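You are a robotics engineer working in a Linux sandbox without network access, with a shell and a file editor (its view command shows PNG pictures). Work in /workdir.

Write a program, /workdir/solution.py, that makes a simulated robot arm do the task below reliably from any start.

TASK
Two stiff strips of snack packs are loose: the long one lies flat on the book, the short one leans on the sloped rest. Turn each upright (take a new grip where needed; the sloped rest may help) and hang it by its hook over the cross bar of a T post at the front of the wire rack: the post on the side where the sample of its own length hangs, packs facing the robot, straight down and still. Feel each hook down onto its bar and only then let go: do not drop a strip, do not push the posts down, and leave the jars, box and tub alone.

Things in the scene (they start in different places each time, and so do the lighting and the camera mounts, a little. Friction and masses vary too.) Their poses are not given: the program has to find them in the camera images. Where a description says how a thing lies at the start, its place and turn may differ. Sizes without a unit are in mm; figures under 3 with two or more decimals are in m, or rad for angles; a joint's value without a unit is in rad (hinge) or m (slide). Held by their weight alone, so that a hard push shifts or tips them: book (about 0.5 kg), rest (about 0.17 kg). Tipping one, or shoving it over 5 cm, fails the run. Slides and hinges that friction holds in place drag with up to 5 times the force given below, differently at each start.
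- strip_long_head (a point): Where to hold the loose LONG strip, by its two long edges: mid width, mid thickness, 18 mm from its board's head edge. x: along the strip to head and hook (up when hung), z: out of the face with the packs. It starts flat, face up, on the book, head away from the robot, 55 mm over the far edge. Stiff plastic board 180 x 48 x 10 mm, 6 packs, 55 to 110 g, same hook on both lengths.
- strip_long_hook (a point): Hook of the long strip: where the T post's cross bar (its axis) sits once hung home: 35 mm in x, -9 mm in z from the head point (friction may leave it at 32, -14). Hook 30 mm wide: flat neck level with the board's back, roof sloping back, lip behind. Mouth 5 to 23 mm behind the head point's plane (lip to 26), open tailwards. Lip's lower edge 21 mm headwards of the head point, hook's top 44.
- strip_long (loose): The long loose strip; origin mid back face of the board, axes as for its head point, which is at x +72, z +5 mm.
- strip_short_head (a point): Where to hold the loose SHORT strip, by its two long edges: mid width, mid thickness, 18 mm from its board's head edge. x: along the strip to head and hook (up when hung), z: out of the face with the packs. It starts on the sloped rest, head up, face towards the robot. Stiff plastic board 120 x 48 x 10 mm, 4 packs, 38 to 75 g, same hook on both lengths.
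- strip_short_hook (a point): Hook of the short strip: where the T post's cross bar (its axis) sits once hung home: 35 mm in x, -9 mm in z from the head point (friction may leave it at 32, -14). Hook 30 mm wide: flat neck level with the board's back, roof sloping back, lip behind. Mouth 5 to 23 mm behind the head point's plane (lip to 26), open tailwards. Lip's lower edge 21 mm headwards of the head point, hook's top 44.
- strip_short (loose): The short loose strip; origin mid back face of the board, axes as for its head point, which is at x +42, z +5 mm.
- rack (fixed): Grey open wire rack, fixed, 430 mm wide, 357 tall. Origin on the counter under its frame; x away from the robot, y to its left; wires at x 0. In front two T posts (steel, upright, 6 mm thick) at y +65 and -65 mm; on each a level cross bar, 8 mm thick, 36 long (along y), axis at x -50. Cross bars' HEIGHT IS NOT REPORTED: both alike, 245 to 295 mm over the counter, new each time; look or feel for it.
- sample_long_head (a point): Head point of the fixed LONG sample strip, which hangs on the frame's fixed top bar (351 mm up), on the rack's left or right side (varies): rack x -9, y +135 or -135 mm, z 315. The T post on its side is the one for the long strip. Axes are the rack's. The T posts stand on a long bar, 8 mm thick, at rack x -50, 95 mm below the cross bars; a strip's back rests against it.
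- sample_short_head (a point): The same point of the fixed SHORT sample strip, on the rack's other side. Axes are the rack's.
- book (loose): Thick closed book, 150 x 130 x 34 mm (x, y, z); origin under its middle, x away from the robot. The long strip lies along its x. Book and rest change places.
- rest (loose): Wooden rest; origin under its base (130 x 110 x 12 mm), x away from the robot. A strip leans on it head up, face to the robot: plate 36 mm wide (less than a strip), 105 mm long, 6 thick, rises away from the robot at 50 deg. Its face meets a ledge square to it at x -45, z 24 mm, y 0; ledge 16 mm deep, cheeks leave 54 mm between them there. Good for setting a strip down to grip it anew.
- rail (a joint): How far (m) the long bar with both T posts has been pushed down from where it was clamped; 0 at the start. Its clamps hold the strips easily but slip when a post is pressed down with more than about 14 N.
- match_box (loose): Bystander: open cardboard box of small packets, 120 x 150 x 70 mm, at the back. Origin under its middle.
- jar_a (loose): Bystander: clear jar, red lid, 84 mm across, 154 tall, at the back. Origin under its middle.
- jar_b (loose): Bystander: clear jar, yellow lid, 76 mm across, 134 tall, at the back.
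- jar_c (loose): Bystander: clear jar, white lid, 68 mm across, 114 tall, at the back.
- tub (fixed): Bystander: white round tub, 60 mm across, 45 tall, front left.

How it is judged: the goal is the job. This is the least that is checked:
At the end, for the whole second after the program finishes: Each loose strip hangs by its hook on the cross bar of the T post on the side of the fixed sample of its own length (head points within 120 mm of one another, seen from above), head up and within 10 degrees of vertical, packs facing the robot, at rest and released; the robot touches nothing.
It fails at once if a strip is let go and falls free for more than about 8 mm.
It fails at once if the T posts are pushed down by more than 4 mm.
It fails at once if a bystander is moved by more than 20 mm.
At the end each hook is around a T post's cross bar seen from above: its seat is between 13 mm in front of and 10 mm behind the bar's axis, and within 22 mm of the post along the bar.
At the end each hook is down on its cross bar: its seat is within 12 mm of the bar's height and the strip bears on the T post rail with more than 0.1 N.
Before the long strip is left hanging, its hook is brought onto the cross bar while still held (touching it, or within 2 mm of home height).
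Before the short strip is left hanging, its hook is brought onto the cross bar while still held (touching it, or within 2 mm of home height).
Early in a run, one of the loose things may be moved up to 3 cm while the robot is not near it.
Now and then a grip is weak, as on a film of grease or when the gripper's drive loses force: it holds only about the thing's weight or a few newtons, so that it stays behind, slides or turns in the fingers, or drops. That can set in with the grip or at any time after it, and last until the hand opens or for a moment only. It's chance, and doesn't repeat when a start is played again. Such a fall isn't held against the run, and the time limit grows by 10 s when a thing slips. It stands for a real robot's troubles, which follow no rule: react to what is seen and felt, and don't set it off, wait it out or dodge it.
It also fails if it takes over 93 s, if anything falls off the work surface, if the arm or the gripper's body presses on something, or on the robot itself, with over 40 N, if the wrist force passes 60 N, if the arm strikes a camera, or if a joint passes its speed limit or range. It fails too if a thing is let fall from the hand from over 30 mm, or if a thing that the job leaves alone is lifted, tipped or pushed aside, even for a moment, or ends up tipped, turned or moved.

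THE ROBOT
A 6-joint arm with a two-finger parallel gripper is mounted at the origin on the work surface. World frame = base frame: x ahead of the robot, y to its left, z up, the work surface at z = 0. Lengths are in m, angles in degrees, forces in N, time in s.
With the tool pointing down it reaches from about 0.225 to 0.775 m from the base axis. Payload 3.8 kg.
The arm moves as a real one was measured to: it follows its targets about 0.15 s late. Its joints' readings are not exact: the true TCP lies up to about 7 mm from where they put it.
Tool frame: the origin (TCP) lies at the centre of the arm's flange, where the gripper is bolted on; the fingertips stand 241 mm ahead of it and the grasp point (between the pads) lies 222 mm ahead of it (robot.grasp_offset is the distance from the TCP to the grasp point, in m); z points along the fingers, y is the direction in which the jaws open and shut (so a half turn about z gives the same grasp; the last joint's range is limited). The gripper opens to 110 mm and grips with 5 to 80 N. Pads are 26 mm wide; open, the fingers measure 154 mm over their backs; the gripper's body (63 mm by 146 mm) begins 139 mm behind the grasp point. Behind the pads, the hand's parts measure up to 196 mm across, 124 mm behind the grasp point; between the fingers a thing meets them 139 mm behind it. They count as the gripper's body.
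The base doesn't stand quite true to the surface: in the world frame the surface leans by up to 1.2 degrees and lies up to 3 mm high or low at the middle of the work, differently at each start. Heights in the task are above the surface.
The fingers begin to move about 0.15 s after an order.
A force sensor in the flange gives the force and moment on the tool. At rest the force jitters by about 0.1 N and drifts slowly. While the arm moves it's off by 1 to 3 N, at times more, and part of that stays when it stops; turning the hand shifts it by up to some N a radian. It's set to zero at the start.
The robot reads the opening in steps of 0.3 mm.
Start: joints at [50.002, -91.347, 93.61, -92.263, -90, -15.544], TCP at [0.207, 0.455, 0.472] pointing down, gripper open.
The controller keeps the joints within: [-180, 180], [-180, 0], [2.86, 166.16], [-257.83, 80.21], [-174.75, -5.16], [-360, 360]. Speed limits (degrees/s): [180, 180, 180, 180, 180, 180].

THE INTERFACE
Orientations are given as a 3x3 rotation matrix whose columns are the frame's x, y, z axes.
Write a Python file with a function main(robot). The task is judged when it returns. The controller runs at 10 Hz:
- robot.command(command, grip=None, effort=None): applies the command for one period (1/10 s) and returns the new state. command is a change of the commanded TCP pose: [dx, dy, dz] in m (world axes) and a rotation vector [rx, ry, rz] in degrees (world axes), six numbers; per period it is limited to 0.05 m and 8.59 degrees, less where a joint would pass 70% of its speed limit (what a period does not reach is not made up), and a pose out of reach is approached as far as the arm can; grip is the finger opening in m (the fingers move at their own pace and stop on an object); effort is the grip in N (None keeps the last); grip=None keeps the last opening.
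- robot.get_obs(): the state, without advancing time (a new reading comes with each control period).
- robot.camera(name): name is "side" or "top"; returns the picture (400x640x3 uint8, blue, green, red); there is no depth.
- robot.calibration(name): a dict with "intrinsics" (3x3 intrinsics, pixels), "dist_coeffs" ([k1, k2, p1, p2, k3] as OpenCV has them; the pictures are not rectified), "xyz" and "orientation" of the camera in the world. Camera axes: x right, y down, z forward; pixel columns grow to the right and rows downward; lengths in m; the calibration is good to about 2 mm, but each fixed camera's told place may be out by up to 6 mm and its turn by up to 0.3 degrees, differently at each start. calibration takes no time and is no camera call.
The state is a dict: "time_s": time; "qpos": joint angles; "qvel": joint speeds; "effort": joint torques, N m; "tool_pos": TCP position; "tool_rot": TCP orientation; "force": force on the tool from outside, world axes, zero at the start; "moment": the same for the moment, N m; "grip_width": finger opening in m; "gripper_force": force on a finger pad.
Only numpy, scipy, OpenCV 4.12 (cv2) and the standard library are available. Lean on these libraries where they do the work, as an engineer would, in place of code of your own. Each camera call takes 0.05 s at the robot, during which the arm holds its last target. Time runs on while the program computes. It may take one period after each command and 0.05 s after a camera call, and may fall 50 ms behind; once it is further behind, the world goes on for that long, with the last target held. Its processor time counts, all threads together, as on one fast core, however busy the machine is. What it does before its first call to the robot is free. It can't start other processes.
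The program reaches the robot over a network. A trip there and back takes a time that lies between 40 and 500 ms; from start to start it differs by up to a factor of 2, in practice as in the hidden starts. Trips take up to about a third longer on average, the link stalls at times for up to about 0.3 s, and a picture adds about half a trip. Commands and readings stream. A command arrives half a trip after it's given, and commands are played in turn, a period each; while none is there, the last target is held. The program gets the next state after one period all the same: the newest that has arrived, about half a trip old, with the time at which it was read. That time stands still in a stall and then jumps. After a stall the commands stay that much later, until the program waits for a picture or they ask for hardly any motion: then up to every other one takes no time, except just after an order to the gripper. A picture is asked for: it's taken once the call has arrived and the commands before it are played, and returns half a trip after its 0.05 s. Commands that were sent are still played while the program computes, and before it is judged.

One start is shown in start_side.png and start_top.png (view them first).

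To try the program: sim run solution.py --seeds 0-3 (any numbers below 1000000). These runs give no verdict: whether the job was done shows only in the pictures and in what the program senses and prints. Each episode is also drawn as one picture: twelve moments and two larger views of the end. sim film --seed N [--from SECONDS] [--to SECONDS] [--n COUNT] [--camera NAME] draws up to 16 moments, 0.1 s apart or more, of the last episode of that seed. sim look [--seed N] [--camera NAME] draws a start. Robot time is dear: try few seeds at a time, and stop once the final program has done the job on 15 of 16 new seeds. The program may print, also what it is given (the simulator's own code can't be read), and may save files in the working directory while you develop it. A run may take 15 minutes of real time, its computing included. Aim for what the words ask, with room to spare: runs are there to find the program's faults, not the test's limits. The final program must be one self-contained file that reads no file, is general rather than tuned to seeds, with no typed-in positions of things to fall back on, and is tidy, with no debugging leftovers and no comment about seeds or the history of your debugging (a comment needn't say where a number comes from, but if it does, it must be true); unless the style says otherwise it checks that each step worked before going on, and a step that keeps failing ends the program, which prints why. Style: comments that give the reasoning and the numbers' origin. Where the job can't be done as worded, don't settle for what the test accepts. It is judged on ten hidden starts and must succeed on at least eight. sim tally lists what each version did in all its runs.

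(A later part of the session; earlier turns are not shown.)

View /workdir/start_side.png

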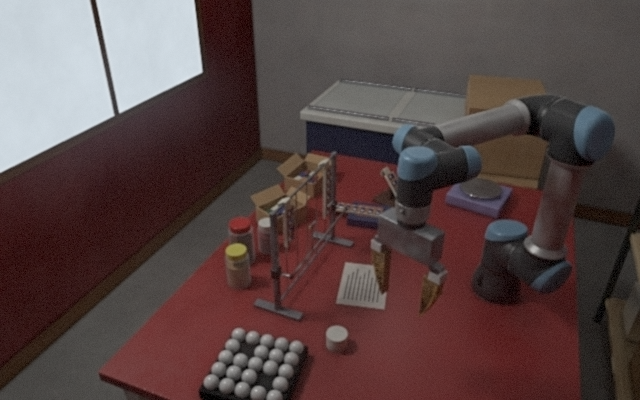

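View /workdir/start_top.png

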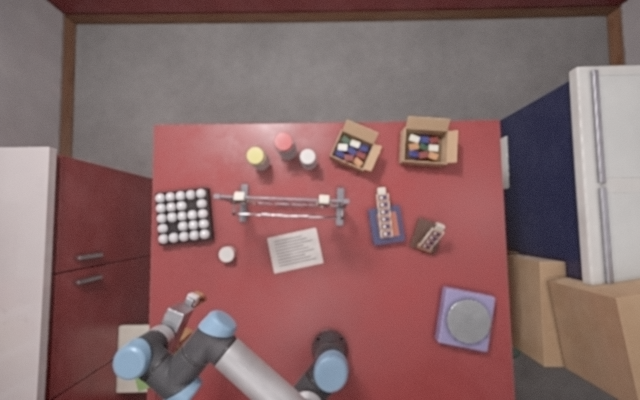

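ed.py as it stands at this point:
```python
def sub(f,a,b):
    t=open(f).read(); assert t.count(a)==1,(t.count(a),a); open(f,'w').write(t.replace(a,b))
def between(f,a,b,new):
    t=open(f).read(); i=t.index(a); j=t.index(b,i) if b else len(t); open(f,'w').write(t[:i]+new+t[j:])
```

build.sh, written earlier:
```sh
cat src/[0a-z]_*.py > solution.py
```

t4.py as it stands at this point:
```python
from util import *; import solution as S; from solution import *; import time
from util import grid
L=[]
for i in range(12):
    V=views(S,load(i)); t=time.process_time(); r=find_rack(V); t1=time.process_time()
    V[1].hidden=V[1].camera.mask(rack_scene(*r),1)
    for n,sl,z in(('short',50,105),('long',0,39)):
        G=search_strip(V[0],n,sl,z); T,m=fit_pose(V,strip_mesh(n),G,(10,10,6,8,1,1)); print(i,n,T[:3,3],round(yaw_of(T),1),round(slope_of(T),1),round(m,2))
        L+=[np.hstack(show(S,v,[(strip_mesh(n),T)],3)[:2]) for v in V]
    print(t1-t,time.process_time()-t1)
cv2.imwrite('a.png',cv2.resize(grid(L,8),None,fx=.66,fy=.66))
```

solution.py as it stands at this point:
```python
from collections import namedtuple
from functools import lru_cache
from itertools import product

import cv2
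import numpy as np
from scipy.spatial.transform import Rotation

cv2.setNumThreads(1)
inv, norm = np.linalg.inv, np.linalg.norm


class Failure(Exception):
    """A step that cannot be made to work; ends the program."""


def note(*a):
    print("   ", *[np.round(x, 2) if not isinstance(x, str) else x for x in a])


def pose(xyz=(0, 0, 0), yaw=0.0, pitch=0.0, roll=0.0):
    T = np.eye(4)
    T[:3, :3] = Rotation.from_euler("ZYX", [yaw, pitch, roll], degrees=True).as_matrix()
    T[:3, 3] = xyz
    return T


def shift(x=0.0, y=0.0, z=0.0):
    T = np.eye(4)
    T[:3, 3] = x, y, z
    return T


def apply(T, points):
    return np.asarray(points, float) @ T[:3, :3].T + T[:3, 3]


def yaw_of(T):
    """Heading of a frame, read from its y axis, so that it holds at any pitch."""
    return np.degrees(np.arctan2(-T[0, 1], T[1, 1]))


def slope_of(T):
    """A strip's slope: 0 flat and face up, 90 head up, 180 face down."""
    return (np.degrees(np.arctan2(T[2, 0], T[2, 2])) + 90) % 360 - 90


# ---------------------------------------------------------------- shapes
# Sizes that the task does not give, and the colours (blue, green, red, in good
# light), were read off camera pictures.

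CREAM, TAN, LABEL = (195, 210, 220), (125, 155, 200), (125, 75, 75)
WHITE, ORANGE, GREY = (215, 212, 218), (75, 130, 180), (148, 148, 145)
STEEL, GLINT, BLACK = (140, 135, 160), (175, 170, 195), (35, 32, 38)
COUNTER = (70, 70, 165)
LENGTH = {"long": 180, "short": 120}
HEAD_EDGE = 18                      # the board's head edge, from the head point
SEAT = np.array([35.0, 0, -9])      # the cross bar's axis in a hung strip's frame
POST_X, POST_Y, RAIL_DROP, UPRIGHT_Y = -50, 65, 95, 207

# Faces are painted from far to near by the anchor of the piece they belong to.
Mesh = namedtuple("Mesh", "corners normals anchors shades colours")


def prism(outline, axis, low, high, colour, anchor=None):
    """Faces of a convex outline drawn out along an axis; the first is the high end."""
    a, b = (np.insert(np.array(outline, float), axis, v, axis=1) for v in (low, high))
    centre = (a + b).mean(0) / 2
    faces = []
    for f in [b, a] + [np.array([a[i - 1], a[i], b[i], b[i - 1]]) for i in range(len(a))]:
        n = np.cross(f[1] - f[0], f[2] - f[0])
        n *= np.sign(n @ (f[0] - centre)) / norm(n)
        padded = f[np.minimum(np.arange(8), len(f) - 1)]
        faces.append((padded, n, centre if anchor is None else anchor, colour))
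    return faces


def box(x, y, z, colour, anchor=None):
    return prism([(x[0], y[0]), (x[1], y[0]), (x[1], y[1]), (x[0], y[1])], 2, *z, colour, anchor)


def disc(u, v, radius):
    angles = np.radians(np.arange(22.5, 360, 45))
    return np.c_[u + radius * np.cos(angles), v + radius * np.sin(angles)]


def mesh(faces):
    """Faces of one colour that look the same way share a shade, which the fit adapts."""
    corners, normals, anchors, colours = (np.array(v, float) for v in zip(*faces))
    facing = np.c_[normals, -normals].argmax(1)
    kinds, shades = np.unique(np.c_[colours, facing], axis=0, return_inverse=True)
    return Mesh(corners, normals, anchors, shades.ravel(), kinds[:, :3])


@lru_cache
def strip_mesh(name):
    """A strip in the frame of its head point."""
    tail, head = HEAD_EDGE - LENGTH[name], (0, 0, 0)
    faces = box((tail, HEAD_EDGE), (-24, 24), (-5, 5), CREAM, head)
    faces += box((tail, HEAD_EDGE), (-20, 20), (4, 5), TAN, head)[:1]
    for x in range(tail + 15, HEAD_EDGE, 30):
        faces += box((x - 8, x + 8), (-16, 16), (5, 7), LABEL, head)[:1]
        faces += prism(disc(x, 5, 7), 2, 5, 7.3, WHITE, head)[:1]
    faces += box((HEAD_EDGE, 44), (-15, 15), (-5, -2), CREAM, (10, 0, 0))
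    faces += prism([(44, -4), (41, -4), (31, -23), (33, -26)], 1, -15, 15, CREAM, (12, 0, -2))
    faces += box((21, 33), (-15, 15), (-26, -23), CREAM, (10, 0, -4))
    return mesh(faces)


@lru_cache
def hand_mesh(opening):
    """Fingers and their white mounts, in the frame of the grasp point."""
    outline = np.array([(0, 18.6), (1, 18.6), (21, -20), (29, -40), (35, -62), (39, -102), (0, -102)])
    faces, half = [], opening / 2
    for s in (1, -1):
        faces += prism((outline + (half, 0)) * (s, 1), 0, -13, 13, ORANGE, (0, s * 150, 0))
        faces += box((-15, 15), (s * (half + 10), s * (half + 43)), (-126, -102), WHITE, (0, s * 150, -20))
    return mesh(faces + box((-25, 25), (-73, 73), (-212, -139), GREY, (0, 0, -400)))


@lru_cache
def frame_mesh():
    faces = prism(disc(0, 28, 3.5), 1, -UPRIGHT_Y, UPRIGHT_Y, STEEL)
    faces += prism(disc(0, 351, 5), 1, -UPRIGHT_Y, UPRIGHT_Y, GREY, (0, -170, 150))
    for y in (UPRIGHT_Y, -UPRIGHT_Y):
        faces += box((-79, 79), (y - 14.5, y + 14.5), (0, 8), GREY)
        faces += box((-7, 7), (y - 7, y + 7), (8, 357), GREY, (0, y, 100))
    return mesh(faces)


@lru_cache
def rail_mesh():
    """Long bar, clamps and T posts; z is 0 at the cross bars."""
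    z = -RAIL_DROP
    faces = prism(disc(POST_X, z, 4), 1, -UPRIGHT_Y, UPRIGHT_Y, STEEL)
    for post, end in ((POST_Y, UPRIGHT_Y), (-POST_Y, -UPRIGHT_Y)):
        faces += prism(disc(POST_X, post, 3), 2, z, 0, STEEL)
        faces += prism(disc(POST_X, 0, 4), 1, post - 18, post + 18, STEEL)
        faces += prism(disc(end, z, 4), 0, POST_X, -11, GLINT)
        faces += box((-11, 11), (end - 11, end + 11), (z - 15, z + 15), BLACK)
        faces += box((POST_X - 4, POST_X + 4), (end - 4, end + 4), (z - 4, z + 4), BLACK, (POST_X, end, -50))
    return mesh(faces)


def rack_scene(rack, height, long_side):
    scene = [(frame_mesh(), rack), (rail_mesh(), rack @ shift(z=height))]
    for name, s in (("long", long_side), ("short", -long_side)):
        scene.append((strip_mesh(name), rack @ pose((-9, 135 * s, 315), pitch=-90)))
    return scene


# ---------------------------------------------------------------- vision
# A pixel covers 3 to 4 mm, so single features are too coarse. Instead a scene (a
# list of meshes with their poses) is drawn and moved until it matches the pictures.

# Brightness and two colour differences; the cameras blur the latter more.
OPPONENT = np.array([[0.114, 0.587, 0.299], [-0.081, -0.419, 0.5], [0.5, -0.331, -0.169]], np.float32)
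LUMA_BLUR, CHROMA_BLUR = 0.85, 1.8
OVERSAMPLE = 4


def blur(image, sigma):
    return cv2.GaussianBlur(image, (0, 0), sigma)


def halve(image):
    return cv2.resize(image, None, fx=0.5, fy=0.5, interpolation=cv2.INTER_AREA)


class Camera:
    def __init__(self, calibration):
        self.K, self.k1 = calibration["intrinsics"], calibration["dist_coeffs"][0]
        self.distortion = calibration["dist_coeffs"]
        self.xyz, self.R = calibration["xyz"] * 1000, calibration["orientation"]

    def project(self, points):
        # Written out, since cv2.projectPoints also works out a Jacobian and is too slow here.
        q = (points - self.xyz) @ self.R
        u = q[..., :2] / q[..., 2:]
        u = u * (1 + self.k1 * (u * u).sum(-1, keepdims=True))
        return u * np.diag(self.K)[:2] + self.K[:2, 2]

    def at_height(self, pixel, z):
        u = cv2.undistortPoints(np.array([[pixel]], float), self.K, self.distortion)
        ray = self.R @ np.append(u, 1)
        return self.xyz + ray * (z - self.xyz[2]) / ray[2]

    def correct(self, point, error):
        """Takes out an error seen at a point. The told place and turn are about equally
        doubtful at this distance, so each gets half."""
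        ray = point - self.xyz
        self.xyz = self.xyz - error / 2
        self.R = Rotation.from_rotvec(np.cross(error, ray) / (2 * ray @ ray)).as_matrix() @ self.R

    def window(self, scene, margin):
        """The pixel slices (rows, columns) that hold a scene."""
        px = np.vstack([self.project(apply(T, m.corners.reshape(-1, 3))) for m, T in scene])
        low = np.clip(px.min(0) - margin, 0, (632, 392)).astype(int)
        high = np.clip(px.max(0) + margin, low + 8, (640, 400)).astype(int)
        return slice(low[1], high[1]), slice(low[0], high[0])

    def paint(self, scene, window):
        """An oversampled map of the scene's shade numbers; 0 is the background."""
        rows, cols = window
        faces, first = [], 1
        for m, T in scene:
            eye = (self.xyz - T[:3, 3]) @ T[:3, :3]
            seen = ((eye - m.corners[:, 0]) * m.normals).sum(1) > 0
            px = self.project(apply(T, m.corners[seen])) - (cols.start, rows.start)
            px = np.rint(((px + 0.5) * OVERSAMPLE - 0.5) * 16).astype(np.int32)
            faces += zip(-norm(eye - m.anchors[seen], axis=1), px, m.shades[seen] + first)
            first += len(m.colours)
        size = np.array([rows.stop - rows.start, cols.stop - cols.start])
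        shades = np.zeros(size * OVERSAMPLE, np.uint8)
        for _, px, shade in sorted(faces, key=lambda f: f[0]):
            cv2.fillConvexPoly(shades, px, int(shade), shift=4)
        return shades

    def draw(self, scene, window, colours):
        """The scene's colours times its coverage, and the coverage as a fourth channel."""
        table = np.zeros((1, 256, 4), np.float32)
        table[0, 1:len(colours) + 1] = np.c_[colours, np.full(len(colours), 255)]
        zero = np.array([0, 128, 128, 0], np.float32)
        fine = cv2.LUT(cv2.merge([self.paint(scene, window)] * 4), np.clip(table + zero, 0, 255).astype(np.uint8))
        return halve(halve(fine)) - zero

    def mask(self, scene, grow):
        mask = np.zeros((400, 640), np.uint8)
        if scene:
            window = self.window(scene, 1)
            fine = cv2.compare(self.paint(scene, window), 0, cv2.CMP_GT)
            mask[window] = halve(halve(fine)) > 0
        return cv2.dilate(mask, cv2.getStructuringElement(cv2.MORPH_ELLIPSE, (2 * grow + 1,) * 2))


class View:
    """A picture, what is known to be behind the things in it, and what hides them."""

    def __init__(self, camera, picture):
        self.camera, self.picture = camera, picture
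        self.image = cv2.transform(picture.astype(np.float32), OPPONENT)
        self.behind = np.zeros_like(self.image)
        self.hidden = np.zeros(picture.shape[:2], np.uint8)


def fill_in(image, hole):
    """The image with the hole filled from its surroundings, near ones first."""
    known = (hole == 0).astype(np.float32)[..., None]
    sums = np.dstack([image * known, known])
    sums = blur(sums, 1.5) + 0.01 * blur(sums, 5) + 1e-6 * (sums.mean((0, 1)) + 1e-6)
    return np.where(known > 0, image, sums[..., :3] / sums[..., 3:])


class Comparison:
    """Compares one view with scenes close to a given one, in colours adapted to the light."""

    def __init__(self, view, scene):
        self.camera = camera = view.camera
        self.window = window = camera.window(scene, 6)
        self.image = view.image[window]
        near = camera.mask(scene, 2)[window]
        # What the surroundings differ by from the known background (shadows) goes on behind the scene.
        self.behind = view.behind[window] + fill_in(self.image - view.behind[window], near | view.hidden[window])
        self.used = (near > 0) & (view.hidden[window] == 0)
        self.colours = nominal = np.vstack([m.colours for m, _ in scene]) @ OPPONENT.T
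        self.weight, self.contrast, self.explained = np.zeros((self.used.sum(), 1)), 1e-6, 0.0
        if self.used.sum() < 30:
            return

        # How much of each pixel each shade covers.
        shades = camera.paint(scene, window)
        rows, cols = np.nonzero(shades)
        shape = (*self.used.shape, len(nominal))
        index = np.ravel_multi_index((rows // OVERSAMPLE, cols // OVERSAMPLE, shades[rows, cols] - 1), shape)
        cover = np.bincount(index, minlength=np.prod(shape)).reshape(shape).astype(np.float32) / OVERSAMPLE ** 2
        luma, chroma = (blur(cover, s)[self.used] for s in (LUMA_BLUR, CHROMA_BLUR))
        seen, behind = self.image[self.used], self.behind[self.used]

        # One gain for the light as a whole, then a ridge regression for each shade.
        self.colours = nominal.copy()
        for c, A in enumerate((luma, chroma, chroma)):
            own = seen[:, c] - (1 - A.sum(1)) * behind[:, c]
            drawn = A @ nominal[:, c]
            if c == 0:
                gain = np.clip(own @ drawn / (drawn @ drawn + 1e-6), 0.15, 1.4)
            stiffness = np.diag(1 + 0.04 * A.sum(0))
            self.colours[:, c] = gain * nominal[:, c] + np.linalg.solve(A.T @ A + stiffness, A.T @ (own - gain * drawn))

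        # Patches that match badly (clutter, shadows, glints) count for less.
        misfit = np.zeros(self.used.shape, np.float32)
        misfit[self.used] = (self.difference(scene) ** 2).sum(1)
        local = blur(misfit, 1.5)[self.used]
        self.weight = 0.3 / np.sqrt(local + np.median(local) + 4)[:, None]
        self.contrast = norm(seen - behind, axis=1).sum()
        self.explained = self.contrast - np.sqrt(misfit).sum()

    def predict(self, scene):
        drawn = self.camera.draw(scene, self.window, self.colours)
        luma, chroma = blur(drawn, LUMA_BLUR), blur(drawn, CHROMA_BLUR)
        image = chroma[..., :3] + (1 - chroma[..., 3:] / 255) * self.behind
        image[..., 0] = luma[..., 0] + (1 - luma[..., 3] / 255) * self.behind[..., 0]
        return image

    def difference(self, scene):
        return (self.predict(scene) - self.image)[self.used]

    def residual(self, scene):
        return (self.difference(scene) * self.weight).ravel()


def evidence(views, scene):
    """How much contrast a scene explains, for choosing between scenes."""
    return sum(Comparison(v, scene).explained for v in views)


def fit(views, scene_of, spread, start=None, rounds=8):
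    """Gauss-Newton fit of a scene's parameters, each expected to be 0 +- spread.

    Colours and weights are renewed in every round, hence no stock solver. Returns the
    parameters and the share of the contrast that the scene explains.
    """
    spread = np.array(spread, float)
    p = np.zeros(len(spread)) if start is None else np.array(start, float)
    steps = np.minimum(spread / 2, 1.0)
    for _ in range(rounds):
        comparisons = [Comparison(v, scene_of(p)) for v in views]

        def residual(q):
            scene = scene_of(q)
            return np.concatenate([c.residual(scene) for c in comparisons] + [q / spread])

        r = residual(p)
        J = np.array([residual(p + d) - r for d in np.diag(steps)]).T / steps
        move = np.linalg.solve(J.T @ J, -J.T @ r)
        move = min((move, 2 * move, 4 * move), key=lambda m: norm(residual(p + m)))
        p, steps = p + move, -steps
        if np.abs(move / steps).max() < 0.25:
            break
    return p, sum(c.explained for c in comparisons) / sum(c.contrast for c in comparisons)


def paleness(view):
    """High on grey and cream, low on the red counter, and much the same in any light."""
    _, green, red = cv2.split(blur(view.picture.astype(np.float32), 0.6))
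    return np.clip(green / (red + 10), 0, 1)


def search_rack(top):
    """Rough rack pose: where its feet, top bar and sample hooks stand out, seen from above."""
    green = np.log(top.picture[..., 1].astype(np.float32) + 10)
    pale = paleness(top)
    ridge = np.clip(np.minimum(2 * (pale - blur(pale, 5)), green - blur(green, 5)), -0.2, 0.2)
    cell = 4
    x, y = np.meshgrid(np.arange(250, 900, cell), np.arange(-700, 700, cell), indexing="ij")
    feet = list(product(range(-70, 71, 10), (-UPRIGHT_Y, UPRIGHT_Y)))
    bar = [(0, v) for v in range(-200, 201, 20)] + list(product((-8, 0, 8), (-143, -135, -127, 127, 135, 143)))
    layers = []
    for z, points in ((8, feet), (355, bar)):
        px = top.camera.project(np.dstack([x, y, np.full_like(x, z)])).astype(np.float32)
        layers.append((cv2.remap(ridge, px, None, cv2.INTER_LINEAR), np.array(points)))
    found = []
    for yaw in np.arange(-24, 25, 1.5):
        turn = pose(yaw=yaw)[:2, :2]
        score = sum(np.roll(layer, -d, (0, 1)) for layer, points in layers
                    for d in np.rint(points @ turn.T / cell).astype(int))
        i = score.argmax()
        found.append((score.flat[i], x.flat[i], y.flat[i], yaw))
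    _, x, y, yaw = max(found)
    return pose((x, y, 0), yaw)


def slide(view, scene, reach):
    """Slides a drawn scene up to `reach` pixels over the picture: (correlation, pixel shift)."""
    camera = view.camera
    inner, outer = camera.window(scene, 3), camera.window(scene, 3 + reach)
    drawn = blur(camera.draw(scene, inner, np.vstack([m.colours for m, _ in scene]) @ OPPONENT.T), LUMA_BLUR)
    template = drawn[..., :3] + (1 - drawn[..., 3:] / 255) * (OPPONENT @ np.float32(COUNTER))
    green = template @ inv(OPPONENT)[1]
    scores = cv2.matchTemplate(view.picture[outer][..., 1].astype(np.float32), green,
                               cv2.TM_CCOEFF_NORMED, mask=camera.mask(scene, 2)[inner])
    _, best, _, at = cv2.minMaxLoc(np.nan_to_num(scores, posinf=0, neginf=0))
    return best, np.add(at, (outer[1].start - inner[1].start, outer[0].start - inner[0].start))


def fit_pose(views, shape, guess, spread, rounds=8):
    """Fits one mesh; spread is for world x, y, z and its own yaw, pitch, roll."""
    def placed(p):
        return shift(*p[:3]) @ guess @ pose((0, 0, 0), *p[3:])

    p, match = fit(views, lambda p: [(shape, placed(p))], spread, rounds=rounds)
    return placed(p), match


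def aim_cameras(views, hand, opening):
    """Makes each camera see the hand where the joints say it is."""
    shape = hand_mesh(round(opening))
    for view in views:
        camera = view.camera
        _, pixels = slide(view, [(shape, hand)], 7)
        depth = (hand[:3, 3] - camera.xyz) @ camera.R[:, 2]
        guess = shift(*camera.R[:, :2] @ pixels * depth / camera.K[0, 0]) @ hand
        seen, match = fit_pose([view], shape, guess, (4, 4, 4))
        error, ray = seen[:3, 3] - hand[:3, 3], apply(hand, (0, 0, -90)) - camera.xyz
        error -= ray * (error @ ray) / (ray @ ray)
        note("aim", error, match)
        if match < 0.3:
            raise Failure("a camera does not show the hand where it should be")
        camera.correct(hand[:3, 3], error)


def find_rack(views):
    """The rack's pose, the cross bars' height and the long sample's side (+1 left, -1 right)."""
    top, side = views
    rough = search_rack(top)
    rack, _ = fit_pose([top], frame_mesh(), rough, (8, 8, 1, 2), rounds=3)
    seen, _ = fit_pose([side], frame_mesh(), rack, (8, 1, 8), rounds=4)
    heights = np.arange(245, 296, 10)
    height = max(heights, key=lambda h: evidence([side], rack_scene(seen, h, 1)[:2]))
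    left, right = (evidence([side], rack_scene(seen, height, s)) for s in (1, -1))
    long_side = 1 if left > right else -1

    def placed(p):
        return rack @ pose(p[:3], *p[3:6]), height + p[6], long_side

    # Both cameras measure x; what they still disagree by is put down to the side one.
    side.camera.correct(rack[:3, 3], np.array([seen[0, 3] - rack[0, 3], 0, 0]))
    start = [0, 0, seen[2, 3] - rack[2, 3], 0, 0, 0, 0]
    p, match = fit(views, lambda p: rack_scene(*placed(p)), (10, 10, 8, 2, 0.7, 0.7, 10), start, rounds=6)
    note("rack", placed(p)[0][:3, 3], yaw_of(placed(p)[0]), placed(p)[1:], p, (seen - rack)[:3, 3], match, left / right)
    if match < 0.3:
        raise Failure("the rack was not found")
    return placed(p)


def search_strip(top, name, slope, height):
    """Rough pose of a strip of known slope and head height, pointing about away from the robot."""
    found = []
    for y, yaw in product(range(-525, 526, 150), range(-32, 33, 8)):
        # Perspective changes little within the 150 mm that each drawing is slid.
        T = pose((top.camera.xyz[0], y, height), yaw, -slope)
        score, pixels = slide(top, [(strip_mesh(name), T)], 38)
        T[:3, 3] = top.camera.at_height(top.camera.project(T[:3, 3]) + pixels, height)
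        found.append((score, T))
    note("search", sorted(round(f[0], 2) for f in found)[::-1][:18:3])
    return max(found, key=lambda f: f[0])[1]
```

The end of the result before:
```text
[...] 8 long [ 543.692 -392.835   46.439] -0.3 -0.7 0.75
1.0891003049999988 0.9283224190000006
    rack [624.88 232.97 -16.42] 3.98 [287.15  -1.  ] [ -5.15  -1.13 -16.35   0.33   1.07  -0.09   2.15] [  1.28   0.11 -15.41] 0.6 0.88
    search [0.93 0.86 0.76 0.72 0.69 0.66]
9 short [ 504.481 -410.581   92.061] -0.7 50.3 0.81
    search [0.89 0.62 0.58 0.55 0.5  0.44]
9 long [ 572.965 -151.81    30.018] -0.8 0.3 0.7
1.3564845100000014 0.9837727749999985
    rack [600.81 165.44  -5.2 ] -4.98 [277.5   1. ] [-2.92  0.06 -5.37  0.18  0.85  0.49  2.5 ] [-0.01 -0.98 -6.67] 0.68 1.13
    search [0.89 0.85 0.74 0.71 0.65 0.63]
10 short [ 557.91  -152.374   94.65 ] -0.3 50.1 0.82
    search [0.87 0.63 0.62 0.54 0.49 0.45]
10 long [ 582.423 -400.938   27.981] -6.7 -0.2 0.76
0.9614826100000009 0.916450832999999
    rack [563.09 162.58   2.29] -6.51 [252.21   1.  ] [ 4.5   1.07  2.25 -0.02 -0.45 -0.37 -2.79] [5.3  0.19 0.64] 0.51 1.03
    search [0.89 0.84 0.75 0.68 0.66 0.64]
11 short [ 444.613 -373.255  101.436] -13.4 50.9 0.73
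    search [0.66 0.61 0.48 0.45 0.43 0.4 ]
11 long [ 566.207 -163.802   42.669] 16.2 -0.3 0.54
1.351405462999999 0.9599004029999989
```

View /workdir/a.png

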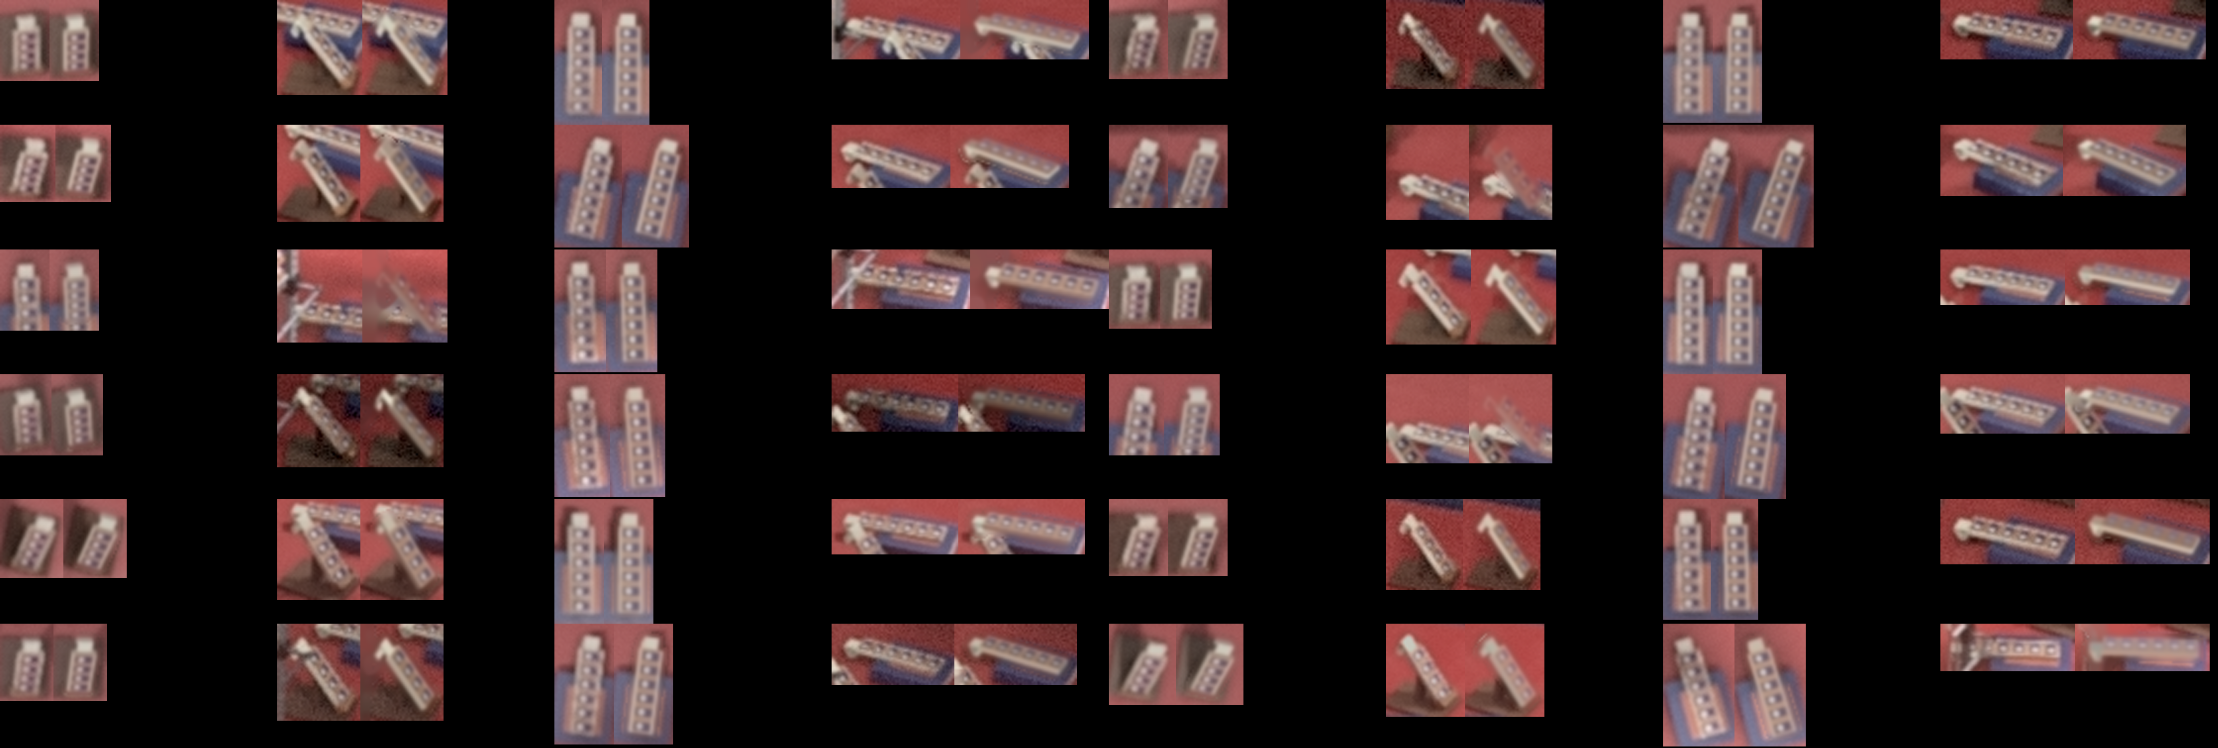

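```bash
cd /workdir; python3 - <<'E'
from ed import *
f='src/c_vision.py'
between(f,"    left, right = (evidence","    long_side =","    left, right = (pattern_break(side, seen, s) for s in (1, -1))\n")
sub(f,"1 if left > right","1 if left < right")
sub(f,"left / right","left, right")
sub(f,"def find_rack",'''def pattern_break(side, rack, s):
    """How unlike a sample's third and fourth pack the 60 mm below them look.

    A long sample goes on there with two more packs; a short one has ended.
    """
    across = [(y, 6) for y in range(-20, 25, 4)] + [(24, z) for z in (3, 1, -1, -3)]
    upper = np.array([(x, y, z) for x in range(-98, -46, 2) for y, z in across])
    image = blur(side.picture.astype(np.float32), 0.7)
    a, b = (cv2.remap(image, side.camera.project(apply(sample_pose(rack, s), p))[None].astype(np.float32),
                      None, cv2.INTER_LINEAR) for p in (upper, upper - (60, 0, 0)))
    return np.abs(a - b).mean() / a.mean()


def find_rack''')
between(f,"def search_strip",None,'''def search_strip(views, name, slope, height):
    """Pose and match of a strip of known slope and head height that points about away from the robot."""
    top, found = views[0], []
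    for y, yaw in product(range(-525, 526, 150), range(-32, 33, 8)):
        # Perspective changes little within the 150 mm that each drawing is slid.
        T = pose((top.camera.xyz[0], y, height), yaw, -slope)
        score, pixels = slide(top, [(strip_mesh(name), T)], 38)
        T[:3, 3] = top.camera.at_height(top.camera.project(T[:3, 3]) + pixels, height)
        found.append((score, T))
    # From above a part of the long strip passes for the short one: both views decide.
    likely = [T for _, T in sorted(found, key=lambda f: -f[0])[:12]]
    best = max(likely, key=lambda T: match_of([Comparison(v, [(strip_mesh(name), T)]) for v in views]))
    return fit_pose(views, strip_mesh(name), best, (10, 10, 6, 8, 1, 1))

''')
sub(f,"sum(c.explained for c in comparisons) / sum(c.contrast for c in comparisons)","match_of(comparisons)")
sub(f,"def evidence",'''def match_of(comparisons):
    """The share of the contrast with the background that a scene explains."""
    return sum(c.explained for c in comparisons) / sum(c.contrast for c in comparisons)


def evidence''')
sub(f,"parameters and the share of the contrast that the scene explains.","parameters and the match.")
f='src/b_models.py'
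sub(f,"rack @ pose((-9, 135 * s, 315), pitch=-90)","sample_pose(rack, s)")
sub(f,"def rack_scene",'''def sample_pose(rack, side):
    return rack @ pose((-9, 135 * side, 315), pitch=-90)


def rack_scene''')
sub('t4.py',"G=search_strip(V[0],n,sl,z); T,m=fit_pose(V,strip_mesh(n),G,(10,10,6,8,1,1))","T,m=search_strip(V,n,sl,z)")
E
cat > src/d_arm.py <<'E'

# ---------------------------------------------------------------- arm
# Hand poses are those of the grasp point. Link lengths are the published ones of
# the UR5e, which reproduce the start pose given in the task.

D1, UPPER_ARM, FOREARM, D4, D5, D6 = 162.5, 425.0, 392.2, 133.3, 99.7, 99.6
GRASP_OFFSET = 222.4
PERIOD = 0.1

Posture = namedtuple("Posture", "joints links")


def posture(hand):
    """Joint angles and links (end, end, radius) for a hand pose; None if out of reach."""
    z = hand[:3, 2]
    wrist = hand[:3, 3] - (GRASP_OFFSET + D6) * z
    if norm(wrist[:2]) < D4 + 30:       # any closer, and the base joint whips round
        return None
    q1 = np.arctan2(wrist[1], wrist[0]) - np.arcsin(D4 / norm(wrist[:2]))
    out, left, up = np.array([[np.cos(q1), np.sin(q1), 0], [-np.sin(q1), np.cos(q1), 0], [0, 0, 1]])
    axis5 = np.cross(z, left) / norm(np.cross(z, left))
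    forearm_end = wrist - D4 * left - D5 * axis5
    u, v = forearm_end @ out, forearm_end[2] - D1
    cos3 = (u * u + v * v - UPPER_ARM ** 2 - FOREARM ** 2) / (2 * UPPER_ARM * FOREARM)
    if abs(cos3) >= 1:
        return None
    q3 = np.arccos(cos3)
    q2 = -np.arctan2(v, u) - np.arctan2(FOREARM * np.sin(q3), UPPER_ARM + FOREARM * cos3)
    q4 = -np.pi / 2 - np.arctan2(axis5[2], axis5 @ out) - q2 - q3
    q5, q6 = -np.arccos(z @ left), np.arctan2(axis5 @ hand[:3, 1], -axis5 @ hand[:3, 0])
    elbow = D1 * up + UPPER_ARM * (np.cos(q2) * out - np.sin(q2) * up)
    links = [(D1 * up + 138 * left, elbow + 138 * left, 75), (elbow, forearm_end, 60),
             (forearm_end, wrist - D5 * axis5, 60), (wrist - D5 * axis5, wrist, 60), (wrist, wrist + D6 * z, 45)]
    return Posture(np.degrees([q1, q2, q3, q4, q5, q6]), links)


def reachable(hand):
    """Within the joint ranges with some to spare, the elbow neither stretched nor folded."""
    p = posture(hand)
    return p is not None and np.all((p.joints[:5] > (-170, -170, 18, -250, -155)) & (p.joints[:5] < (170, -8, 160, 70, -25)))


def coordinates(T):
    """x, y, z, yaw, roll, pitch, in an order of turns that holds at any pitch."""
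    yaw, roll, pitch = Rotation.from_matrix(T[:3, :3]).as_euler("ZXY", degrees=True)
    return np.r_[T[:3, 3], yaw, roll, pitch % 360]


def from_coordinates(c):
    T = shift(*c[:3])
    T[:3, :3] = Rotation.from_euler("ZXY", c[3:], degrees=True).as_matrix()
    return T


class Arm:
    def __init__(self, robot):
        self.robot = robot
        self.state = robot.get_obs()
        self.target = self.hand

    @property
    def hand(self):
        T = shift(*self.state["tool_pos"] * 1000)
        T[:3, :3] = self.state["tool_rot"]
        return T @ shift(z=GRASP_OFFSET)

    @property
    def opening(self):
        return self.state["grip_width"] * 1000

    def step(self, hand, **gripper):
        move = apply(hand, (0, 0, -GRASP_OFFSET)) - apply(self.target, (0, 0, -GRASP_OFFSET))
        turn = Rotation.from_matrix(hand[:3, :3] @ self.target[:3, :3].T).as_rotvec(degrees=True)
        self.state = self.robot.command(np.r_[move / 1000, turn], **gripper)
        self.target = hand

    def wait(self, periods):
        for _ in range(periods):
            self.step(self.target)

    def lag(self):
        return norm((self.target - self.hand)[:3, 3])

    def settle(self):
        for _ in range(15):
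            if self.lag() < 0.3 and np.abs(self.state["qvel"]).max() < 1:
                return
            self.wait(1)
        self.target = self.hand         # the controller cut a step short

    def move(self, *goals, speed=350):
        """Moves through the goals with rounded corners, well within the controller's step limits."""
        corners = [coordinates(T) for T in (self.target, *goals)]
        path = np.vstack([np.linspace(a, b, 12) for a, b in zip(corners, corners[1:])])
        hands = [from_coordinates(c) for c in path]
        postures = [posture(T) for T in hands]
        if None in postures:
            raise Failure("a move would leave the arm's reach")
        joints = np.unwrap([p.joints for p in postures], period=360, axis=0)
        flange = [apply(T, (0, 0, -GRASP_OFFSET)) for T in hands]
        spans = np.max([norm(np.diff(path[:, :3], axis=0), axis=1) / speed,
                        norm(np.diff(flange, axis=0), axis=1) / 400,
                        norm(np.diff(path[:, 3:], axis=0), axis=1) / 60,
                        np.abs(np.diff(joints, axis=0)).max(1) / 80], axis=0)
        times = np.r_[0, np.cumsum(spans + 1e-9)]
        ticks = np.linspace(0, times[-1], int(np.ceil(times[-1] / PERIOD)) + 1)
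        steps = np.diff([np.interp(ticks, times, c) for c in path.T])
        smooth = np.array([np.convolve(s, np.array([1, 2, 2, 1]) / 6) for s in steps]).T
        for c in path[0] + np.cumsum(smooth, axis=0):
            self.step(from_coordinates(c))
        self.settle()

    def force(self):
        readings = []
        for _ in range(3):
            self.wait(1)
            readings.append(self.state["force"])
        return np.mean(readings, axis=0)

    def feel(self, travel, speed, limit):
        """Moves by `travel`, or until it is resisted by `limit` newtons; says whether it was.

        The sensor's zero wanders with each move, so it is taken anew. The target never
        leads the last reading by more than half a second's travel, which bounds the
        overshoot when the link stalls.
        """
        zero, start = self.force(), self.target
        length = norm(travel)
        direction, done = np.asarray(travel) / length, 0.0
        for _ in range(int(3 * length / speed / PERIOD) + 20):
            if (zero - self.state["force"]) @ direction > limit:
                met = (self.hand - start)[:3, 3] @ direction
                self.step(shift(*direction * met) @ start)
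                self.wait(3)
                return True
            if done == length and self.lag() < 0.3:
                break
            if self.lag() < 0.4 * speed:
                done = min(length, done + speed * PERIOD)
            self.step(shift(*direction * done) @ start)
        return False

    def jaws(self, *openings, effort=None):
        """Steps the fingers through the openings, one a period, and waits for them."""
        for opening in openings:
            self.step(self.target, grip=opening / 1000, effort=effort)
        self.wait(3)

E
cat > src/e_task.py <<'E'

# ---------------------------------------------------------------- the job

GRIP_FORCE = 30
PICK_OPENING = 76
GRIP_X = -8
PARK = pose((290, -300, 230), pitch=150)


def grip_frame(slant, x=GRIP_X, z=0.0):
    """The hand in a strip's frame, leaning by `slant` from the face's normal towards the head."""
    return pose((x, 0, z), pitch=180 + slant)


def slant_of(grip):
    return (np.degrees(np.arctan2(-grip[0, 2], -grip[2, 2])) + 90) % 360 - 90


class Job:
    def __init__(self, robot):
        self.robot, self.arm = robot, Arm(robot)
        self.cameras = {n: Camera(robot.calibration(n)) for n in ("top", "side")}
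        self.backgrounds = None

    def look(self):
        views = [View(camera, self.robot.camera(name)) for name, camera in self.cameras.items()]
        self.arm.wait(1)
        for view in views:
            camera = view.camera
            for a, b, radius in posture(self.arm.hand).links:
                depth = min((end - camera.xyz) @ camera.R[:, 2] for end in (a, b))
                ends = np.rint(camera.project(np.array([a, b]))).astype(int)
                cv2.line(view.hidden, *ends, 1, int(2 * radius * camera.K[0, 0] / depth))
        return views

    def hand_scene(self, hand):
        return [(hand_mesh(round(self.arm.opening)), hand)]

    def survey(self):
        arm = self.arm
        arm.move(pose((350, 150, 250), 20, 180), pose((350, -100, 250), 0, 170), PARK)
        views = self.look()
        aim_cameras(views, arm.hand, arm.opening)
        self.rack, self.height, self.long_side = find_rack(views)

    def post(self, name):
        side = self.long_side if name == "long" else -self.long_side
        return self.rack @ shift(POST_X, side * POST_Y, self.height)

    def at_post(self, name, x, z, lean=2.0):
        """The upright strip's pose that has the cross bar at (x, z) of its own frame."""
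        return self.post(name) @ pose(pitch=lean - 90) @ shift(-x, 0, -z)

    def find(self, name):
        views = self.look()
        hide(views[1:], rack_scene(self.rack, self.height, self.long_side))
        strip, match = search_strip(views, name, *{"long": (0, 39), "short": (50, 105)}[name])
        note("found", name, strip[:3, 3], yaw_of(strip), slope_of(strip), match)
        self.backgrounds = [fill_in(v.image, v.camera.mask([(strip_mesh(name), strip)], 2)) for v in views]
        return strip

    def see_hand(self, views, strip_scene):
        kept = [v.hidden.copy() for v in views]
        hide(views, strip_scene)
        hand, match = fit_pose(views, hand_mesh(round(self.arm.opening)), self.arm.hand, (3, 3, 3), rounds=4)
        note("hand", (hand - self.arm.hand)[:3, 3], match)
        for view, hidden in zip(views, kept):
            view.hidden = hidden
        hide(views, self.hand_scene(hand))
        return hand

    def see_grip(self, name, grip):
        views, shape = self.look(), strip_mesh(name)
        for view, background in zip(views, self.backgrounds):
            view.behind = background
        if apply(inv(self.rack), self.arm.hand[:3, 3])[1] < -UPRIGHT_Y:
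            hide(views[1:], rack_scene(self.rack, self.height, self.long_side))
        hand = self.see_hand(views, [(shape, self.arm.hand @ inv(grip))])

        def placed(p):
            return hand @ pose(p[:3], *p[3:]) @ inv(grip)

        p, match = fit(views, lambda p: [(shape, placed(p))], (6, 0.5, 6, 1, 8, 1))
        strip = placed(p)
        note("grip", p, match, "t", self.arm.state["time_s"], "w", self.arm.opening)
        return inv(strip) @ hand, inv(strip) @ self.arm.hand

    def hang_one(self, name):
        arm = self.arm
        strip = self.find(name)
        slants = range(45, 19, -2) if name == "short" else range(37, 19, -2)
        grip = next(g for g in map(grip_frame, slants) if reachable(shift(z=70) @ strip @ g))
        note("slant", slant_of(grip), posture(strip @ grip).joints)
        arm.step(arm.target, grip=PICK_OPENING / 1000, effort=GRIP_FORCE)
        over = strip @ grip
        arm.move(pose((over[0, 3] - 60, over[1, 3], 190), yaw_of(over), 185), shift(z=55) @ over)
        _, carried = self.see_grip(name, inv(strip) @ arm.hand)
        over = arm.hand @ inv(carried) @ grip
        arm.move(shift(z=35) @ over)
        note("down", arm.feel((0, 0, -35), 40, 6))
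        arm.jaws(62, 55, 50, 45, 30)
        arm.move(shift(z=25) @ over, speed=80)
        grip, carried = self.see_grip(name, grip)
        station = self.rack @ pose((-190, 0, 270), pitch=155)
        arm.move(shift(z=70) @ over, pose((over[0, 3] - 80, over[1, 3], 240), yaw_of(over), 185),
                 pose((station[0, 3], over[1, 3], 270), yaw_of(station), 165), station)
        grip, carried = self.see_grip(name, grip)
        arm.move(self.at_post(name, 8, -60, 6) @ carried)
        grip, carried = self.see_grip(name, grip)
        note("q", posture(arm.hand).joints)
        arm.move(self.at_post(name, 8, -40) @ carried)
        ahead = self.rack[:3, 0]
        note("in", arm.feel(24 * ahead, 20, 4), arm.state["time_s"])
        note("back", arm.feel(13 * ahead, 5, 2), arm.state["time_s"], apply(carried @ inv(arm.hand), self.post(name)[:3, 3]))
        arm.move(shift(*-1.2 * ahead) @ arm.target)
        down = -self.at_post(name, 0, 0)[:3, 0]
        note("down", arm.feel(18 * down, 12, 3), arm.state["time_s"])
        note("seat", arm.feel(17 * down, 4, 2.5), arm.state["time_s"], apply(carried @ inv(arm.hand), self.post(name)[:3, 3]))
        grip, carried = self.see_grip(name, grip)
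        note("seen", apply(carried @ inv(arm.hand), self.post(name)[:3, 3]))
        arm.jaws(47, 49, 52, 60, 70)
        arm.move(shift(z=20) @ arm.target @ shift(z=-35), speed=100)
        arm.move(station, pose((350, -100, 250), 0, 160), PARK)


def hide(views, scene):
    for view in views:
        view.hidden |= view.camera.mask(scene, 1)


def main(robot):
    job = Job(robot)
    job.survey()
    for name in ("short", "long"):
        job.hang_one(name)
    job.look()
E
cat > wrap.py <<'E'

_main=main
def main(robot):
    import pickle,traceback
    class W:
        def __init__(s): s.obs=[]; s.pics=[]; s.grasp_offset=robot.grasp_offset; s.cal={n:robot.calibration(n) for n in('top','side')}
        def command(s,*a,**k): o=robot.command(*a,**k); s.obs.append(o); return o
        def get_obs(s): o=robot.get_obs(); s.obs.append(o); return o
        def camera(s,n): p=robot.camera(n); s.pics.append((n,p,len(s.obs))); return p
        def calibration(s,n): return robot.calibration(n)
    w=W()
    try: _main(w)
    except Exception: print(traceback.format_exc())
    finally:
        k='%.6f'%w.cal['top']['xyz'][0]; print('KEY',k)
        pickle.dump(dict(obs=w.obs,pics=w.pics,cal=w.cal),open('pr_%s.pkl'%k,'wb'))
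E
cat > run.sh <<'E'
sh build.sh; cat solution.py $2 wrap.py > dev.py; sim run dev.py --seeds $1 > log; cat log >> alllog; cat log
python3 - <<'F'
import re,os
for b in re.split(r'(?m)^seed ',open('log').read())[1:]:
    k=re.search(r'KEY (\S+)',b)
    if k: os.rename(f'pr_{k[1]}.pkl','d/r%s.pkl'%re.match(r'\d+',b)[0])
F
E
sh build.sh; OMP_NUM_THREADS=1 python3 t4.py | grep -E "rack|short" | cut -c1-200;  sh run.sh 0-1
```

```text
    rack [614.76 167.18  -0.41] -6.6 [273.24  -1.  ] [-1.39 -1.89 -0.17  0.3   0.25  0.8  -1.76] [-6.36 -0.75 -1.26] 0.69 0.34 0.11
0 short [ 495.524 -139.967   98.579] 6.3 49.3 0.8
    rack [601.07 251.39   7.25] 6.06 [284.14   1.  ] [-3.96 -3.06  6.97 -0.    0.99  0.15 -0.86] [-3.8  -2.45  8.39] 0.64 0.09 0.33
1 short [ 458.826 -376.604  113.61 ] 5.4 50.1 0.77
    rack [573.55 197.36  -1.21] -5.53 [253.52  -1.  ] [ 3.27 -0.45 -1.64  0.3  -0.43  0.81 -1.48] [ 3.07 -0.46 -0.91] 0.64 0.22 0.16
2 short [ 470.654 -194.577   94.476] -6.2 50.7 0.73
    rack [656.95 166.12   5.19] 1.15 [268.05  -1.  ] [ 7.08 -1.27  4.12  0.06 -1.19  0.16  3.05] [-1.11  0.11  5.04] 0.61 0.36 0.09
3 short [ 457.259 -424.316  107.037] 0.2 50.8 0.74
    rack [588.33 215.9   -3.56] -5.86 [282.36   1.  ] [-1.93  0.52 -3.43  0.28  0.65 -0.23 -2.64] [ 3.59 -0.82 -4.25] 0.67 0.08 0.35
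4 short [ 458.16  -314.169  103.501] -1.0 49.8 0.61
    rack [614.89 220.42   2.55] -3.03 [264.5  -1. ] [ 1.47 -0.83  2.9   0.44 -0.07  1.   -0.5 ] [ 0.17 -1.62  2.29] 0.64 0.4 0.07
5 short [ 500.929 -136.339  101.009] 0.9 50.4 0.81
    rack [592.88 198.23   5.75] -1.72 [276.71  -1.  ] [-2.08 -0.01  5.88 -0.12  0.6   0.17  1.71] [ 3.22 -0.34  5.39] 0.67 0.32 0.17
6 short [ 542.157 -141.449  108.775] 9.7 50.5 0.79
    rack [617.05 192.21   3.95] -3.64 [245.12   1.  ] [ 4.65  0.6   3.75 -0.09 -0.57  0.92  0.12] [ 3.18 -1.19  3.85] 0.57 0.12 0.33
7 short [ 565.425 -178.187   98.69 ] -14.0 50.3 0.63
    rack [581.5  194.06   7.79] 3.99 [263.97  -1.  ] [-1.01 -1.45  7.86  0.37  0.31  0.21 -1.03] [-7.55 -0.52  9.55] 0.61 0.16 0.09
8 short [ 491.477 -196.312  111.664] -14.5 50.2 0.75
    rack [624.88 232.97 -16.42] 3.98 [287.15  -1.  ] [ -5.15  -1.13 -16.35   0.33   1.07  -0.09   2.15] [  1.28   0.11 -15.41] 0.6 0.37 0.08
9 short [ 504.481 -410.581   92.061] -0.7 50.3 0.81
    rack [600.81 165.44  -5.2 ] -4.98 [277.5   1. ] [-2.92  0.06 -5.37  0.18  0.85  0.49  2.5 ] [-0.01 -0.98 -6.67] 0.68 0.06 0.31
10 short [ 557.984 -152.236   94.867] -0.0 49.8 0.81
    rack [563.09 162.58   2.29] -6.51 [252.21   1.  ] [ 4.5   1.07  2.25 -0.02 -0.45 -0.37 -2.79] [5.3  0.19 0.64] 0.51 0.09 0.25
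11 short [ 444.613 -373.255  101.436] -13.4 50.9 0.73
seed 0: ran (10.44 s, 1.0 s of it while the program computed)
  peaks (forces smoothed over 0.04 s; joint_speed as a share of its limit): {'wrist_N': 1.82, 'joint_speed': 0.43}
  printed:
        aim [ 1.28  1.64 -0.77] 0.67
        aim [ 10.47  12.34 -24.36] 0.46
        rack [613.89 165.     7.6 ] -6.83 [276.64  -1.  ] [-1.04 -1.97  8.12  0.09  0.15  0.55  1.64] [-5.94  0.75  8.27] 0.44 0.27 0.11
        found short [ 494.23 -140.86  109.32] 6.72 49.84 0.54
        slant 45.0 [ -34.01  -88.03  113.42 -118.25  -85.88  -40.58]
        hand [-3.57 -2.07  0.93] 0.63
        grip [-1.66  0.24 -6.59  0.02  1.16 -0.64] 0.53 t 6.9 w 76.16
    Traceback (most recent call last):
      File "/workdir/dev.py", line 766, in main
        try: _main(w)
             ~~~~~^^^
      File "/workdir/dev.py", line 753, in main
        job.hang_one(name)
        ~~~~~~~~~~~~^^^^^^
      File "/workdir/dev.py", line 718, in hang_one
        note("down", arm.feel((0, 0, -35), 40, 6))
        ~~~~^^^^^^^^^^^^^^^^^^^^^^^^^^^^^^^^^^^^^^
      File "/workdir/dev.py", line 18, in note
        print("   ", *[np.round(x, 2) if not isinstance(x, str) else x for x in a])
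                       ~~~~~~~~^^^^^^
    numpy._core._exceptions._UFuncOutputCastingError: Cannot cast ufunc 'multiply' output from dtype('float64') to dtype('bool') with casting rule 'same_kind'
    
    KEY 0.497246
seed 1: ran (10.66 s, 1.32 s of it while the program computed)
  peaks (forces smoothed over 0.04 s; joint_speed as a share of its limit): {'wrist_N': 1.81, 'joint_speed': 0.43}
  printed:
        aim [-5.5   9.15 -1.42] 0.63
        aim [-1.62  1.33 -3.25] 0.56
        rack [606.1  243.35   4.94] 6.15 [283.53   1.  ] [-3.47 -1.78  4.42 -0.08  0.91  0.22 -1.47] [-3.07 -2.19  4.47] 0.67 0.08 0.33
        found short [ 463.71 -387.35  111.57] 6.2 50.43 0.78
        slant 45.0 [ -55.87  -75.54   98.27 -114.67  -84.88  -61.94]
        hand [ 1.54 -0.11  2.09] 0.74
        grip [ 0.69 -0.04 -1.41 -0.05 -0.33 -0.27] 0.64 t 7.12 w 76.16
    Traceback (most recent call last):
      File "/workdir/dev.py", line 766, in main
        try: _main(w)
             ~~~~~^^^
      File "/workdir/dev.py", line 753, in main
        job.hang_one(name)
        ~~~~~~~~~~~~^^^^^^
      File "/workdir/dev.py", line 718, in hang_one
        note("down", arm.feel((0, 0, -35), 40, 6))
        ~~~~^^^^^^^^^^^^^^^^^^^^^^^^^^^^^^^^^^^^^^
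      File "/workdir/dev.py", line 18, in note
        print("   ", *[np.round(x, 2) if not isinstance(x, str) else x for x in a])
                       ~~~~~~~~^^^^^^
    numpy._core._exceptions._UFuncOutputCastingError: Cannot cast ufunc 'multiply' output from dtype('float64') to dtype('bool') with casting rule 'same_kind'
    
    KEY 0.502006
seed 0 drawn, picture: /workdir/pics/film_18_0.png
seed 1 drawn, picture: /workdir/pics/film_18_1.png
2 run
```

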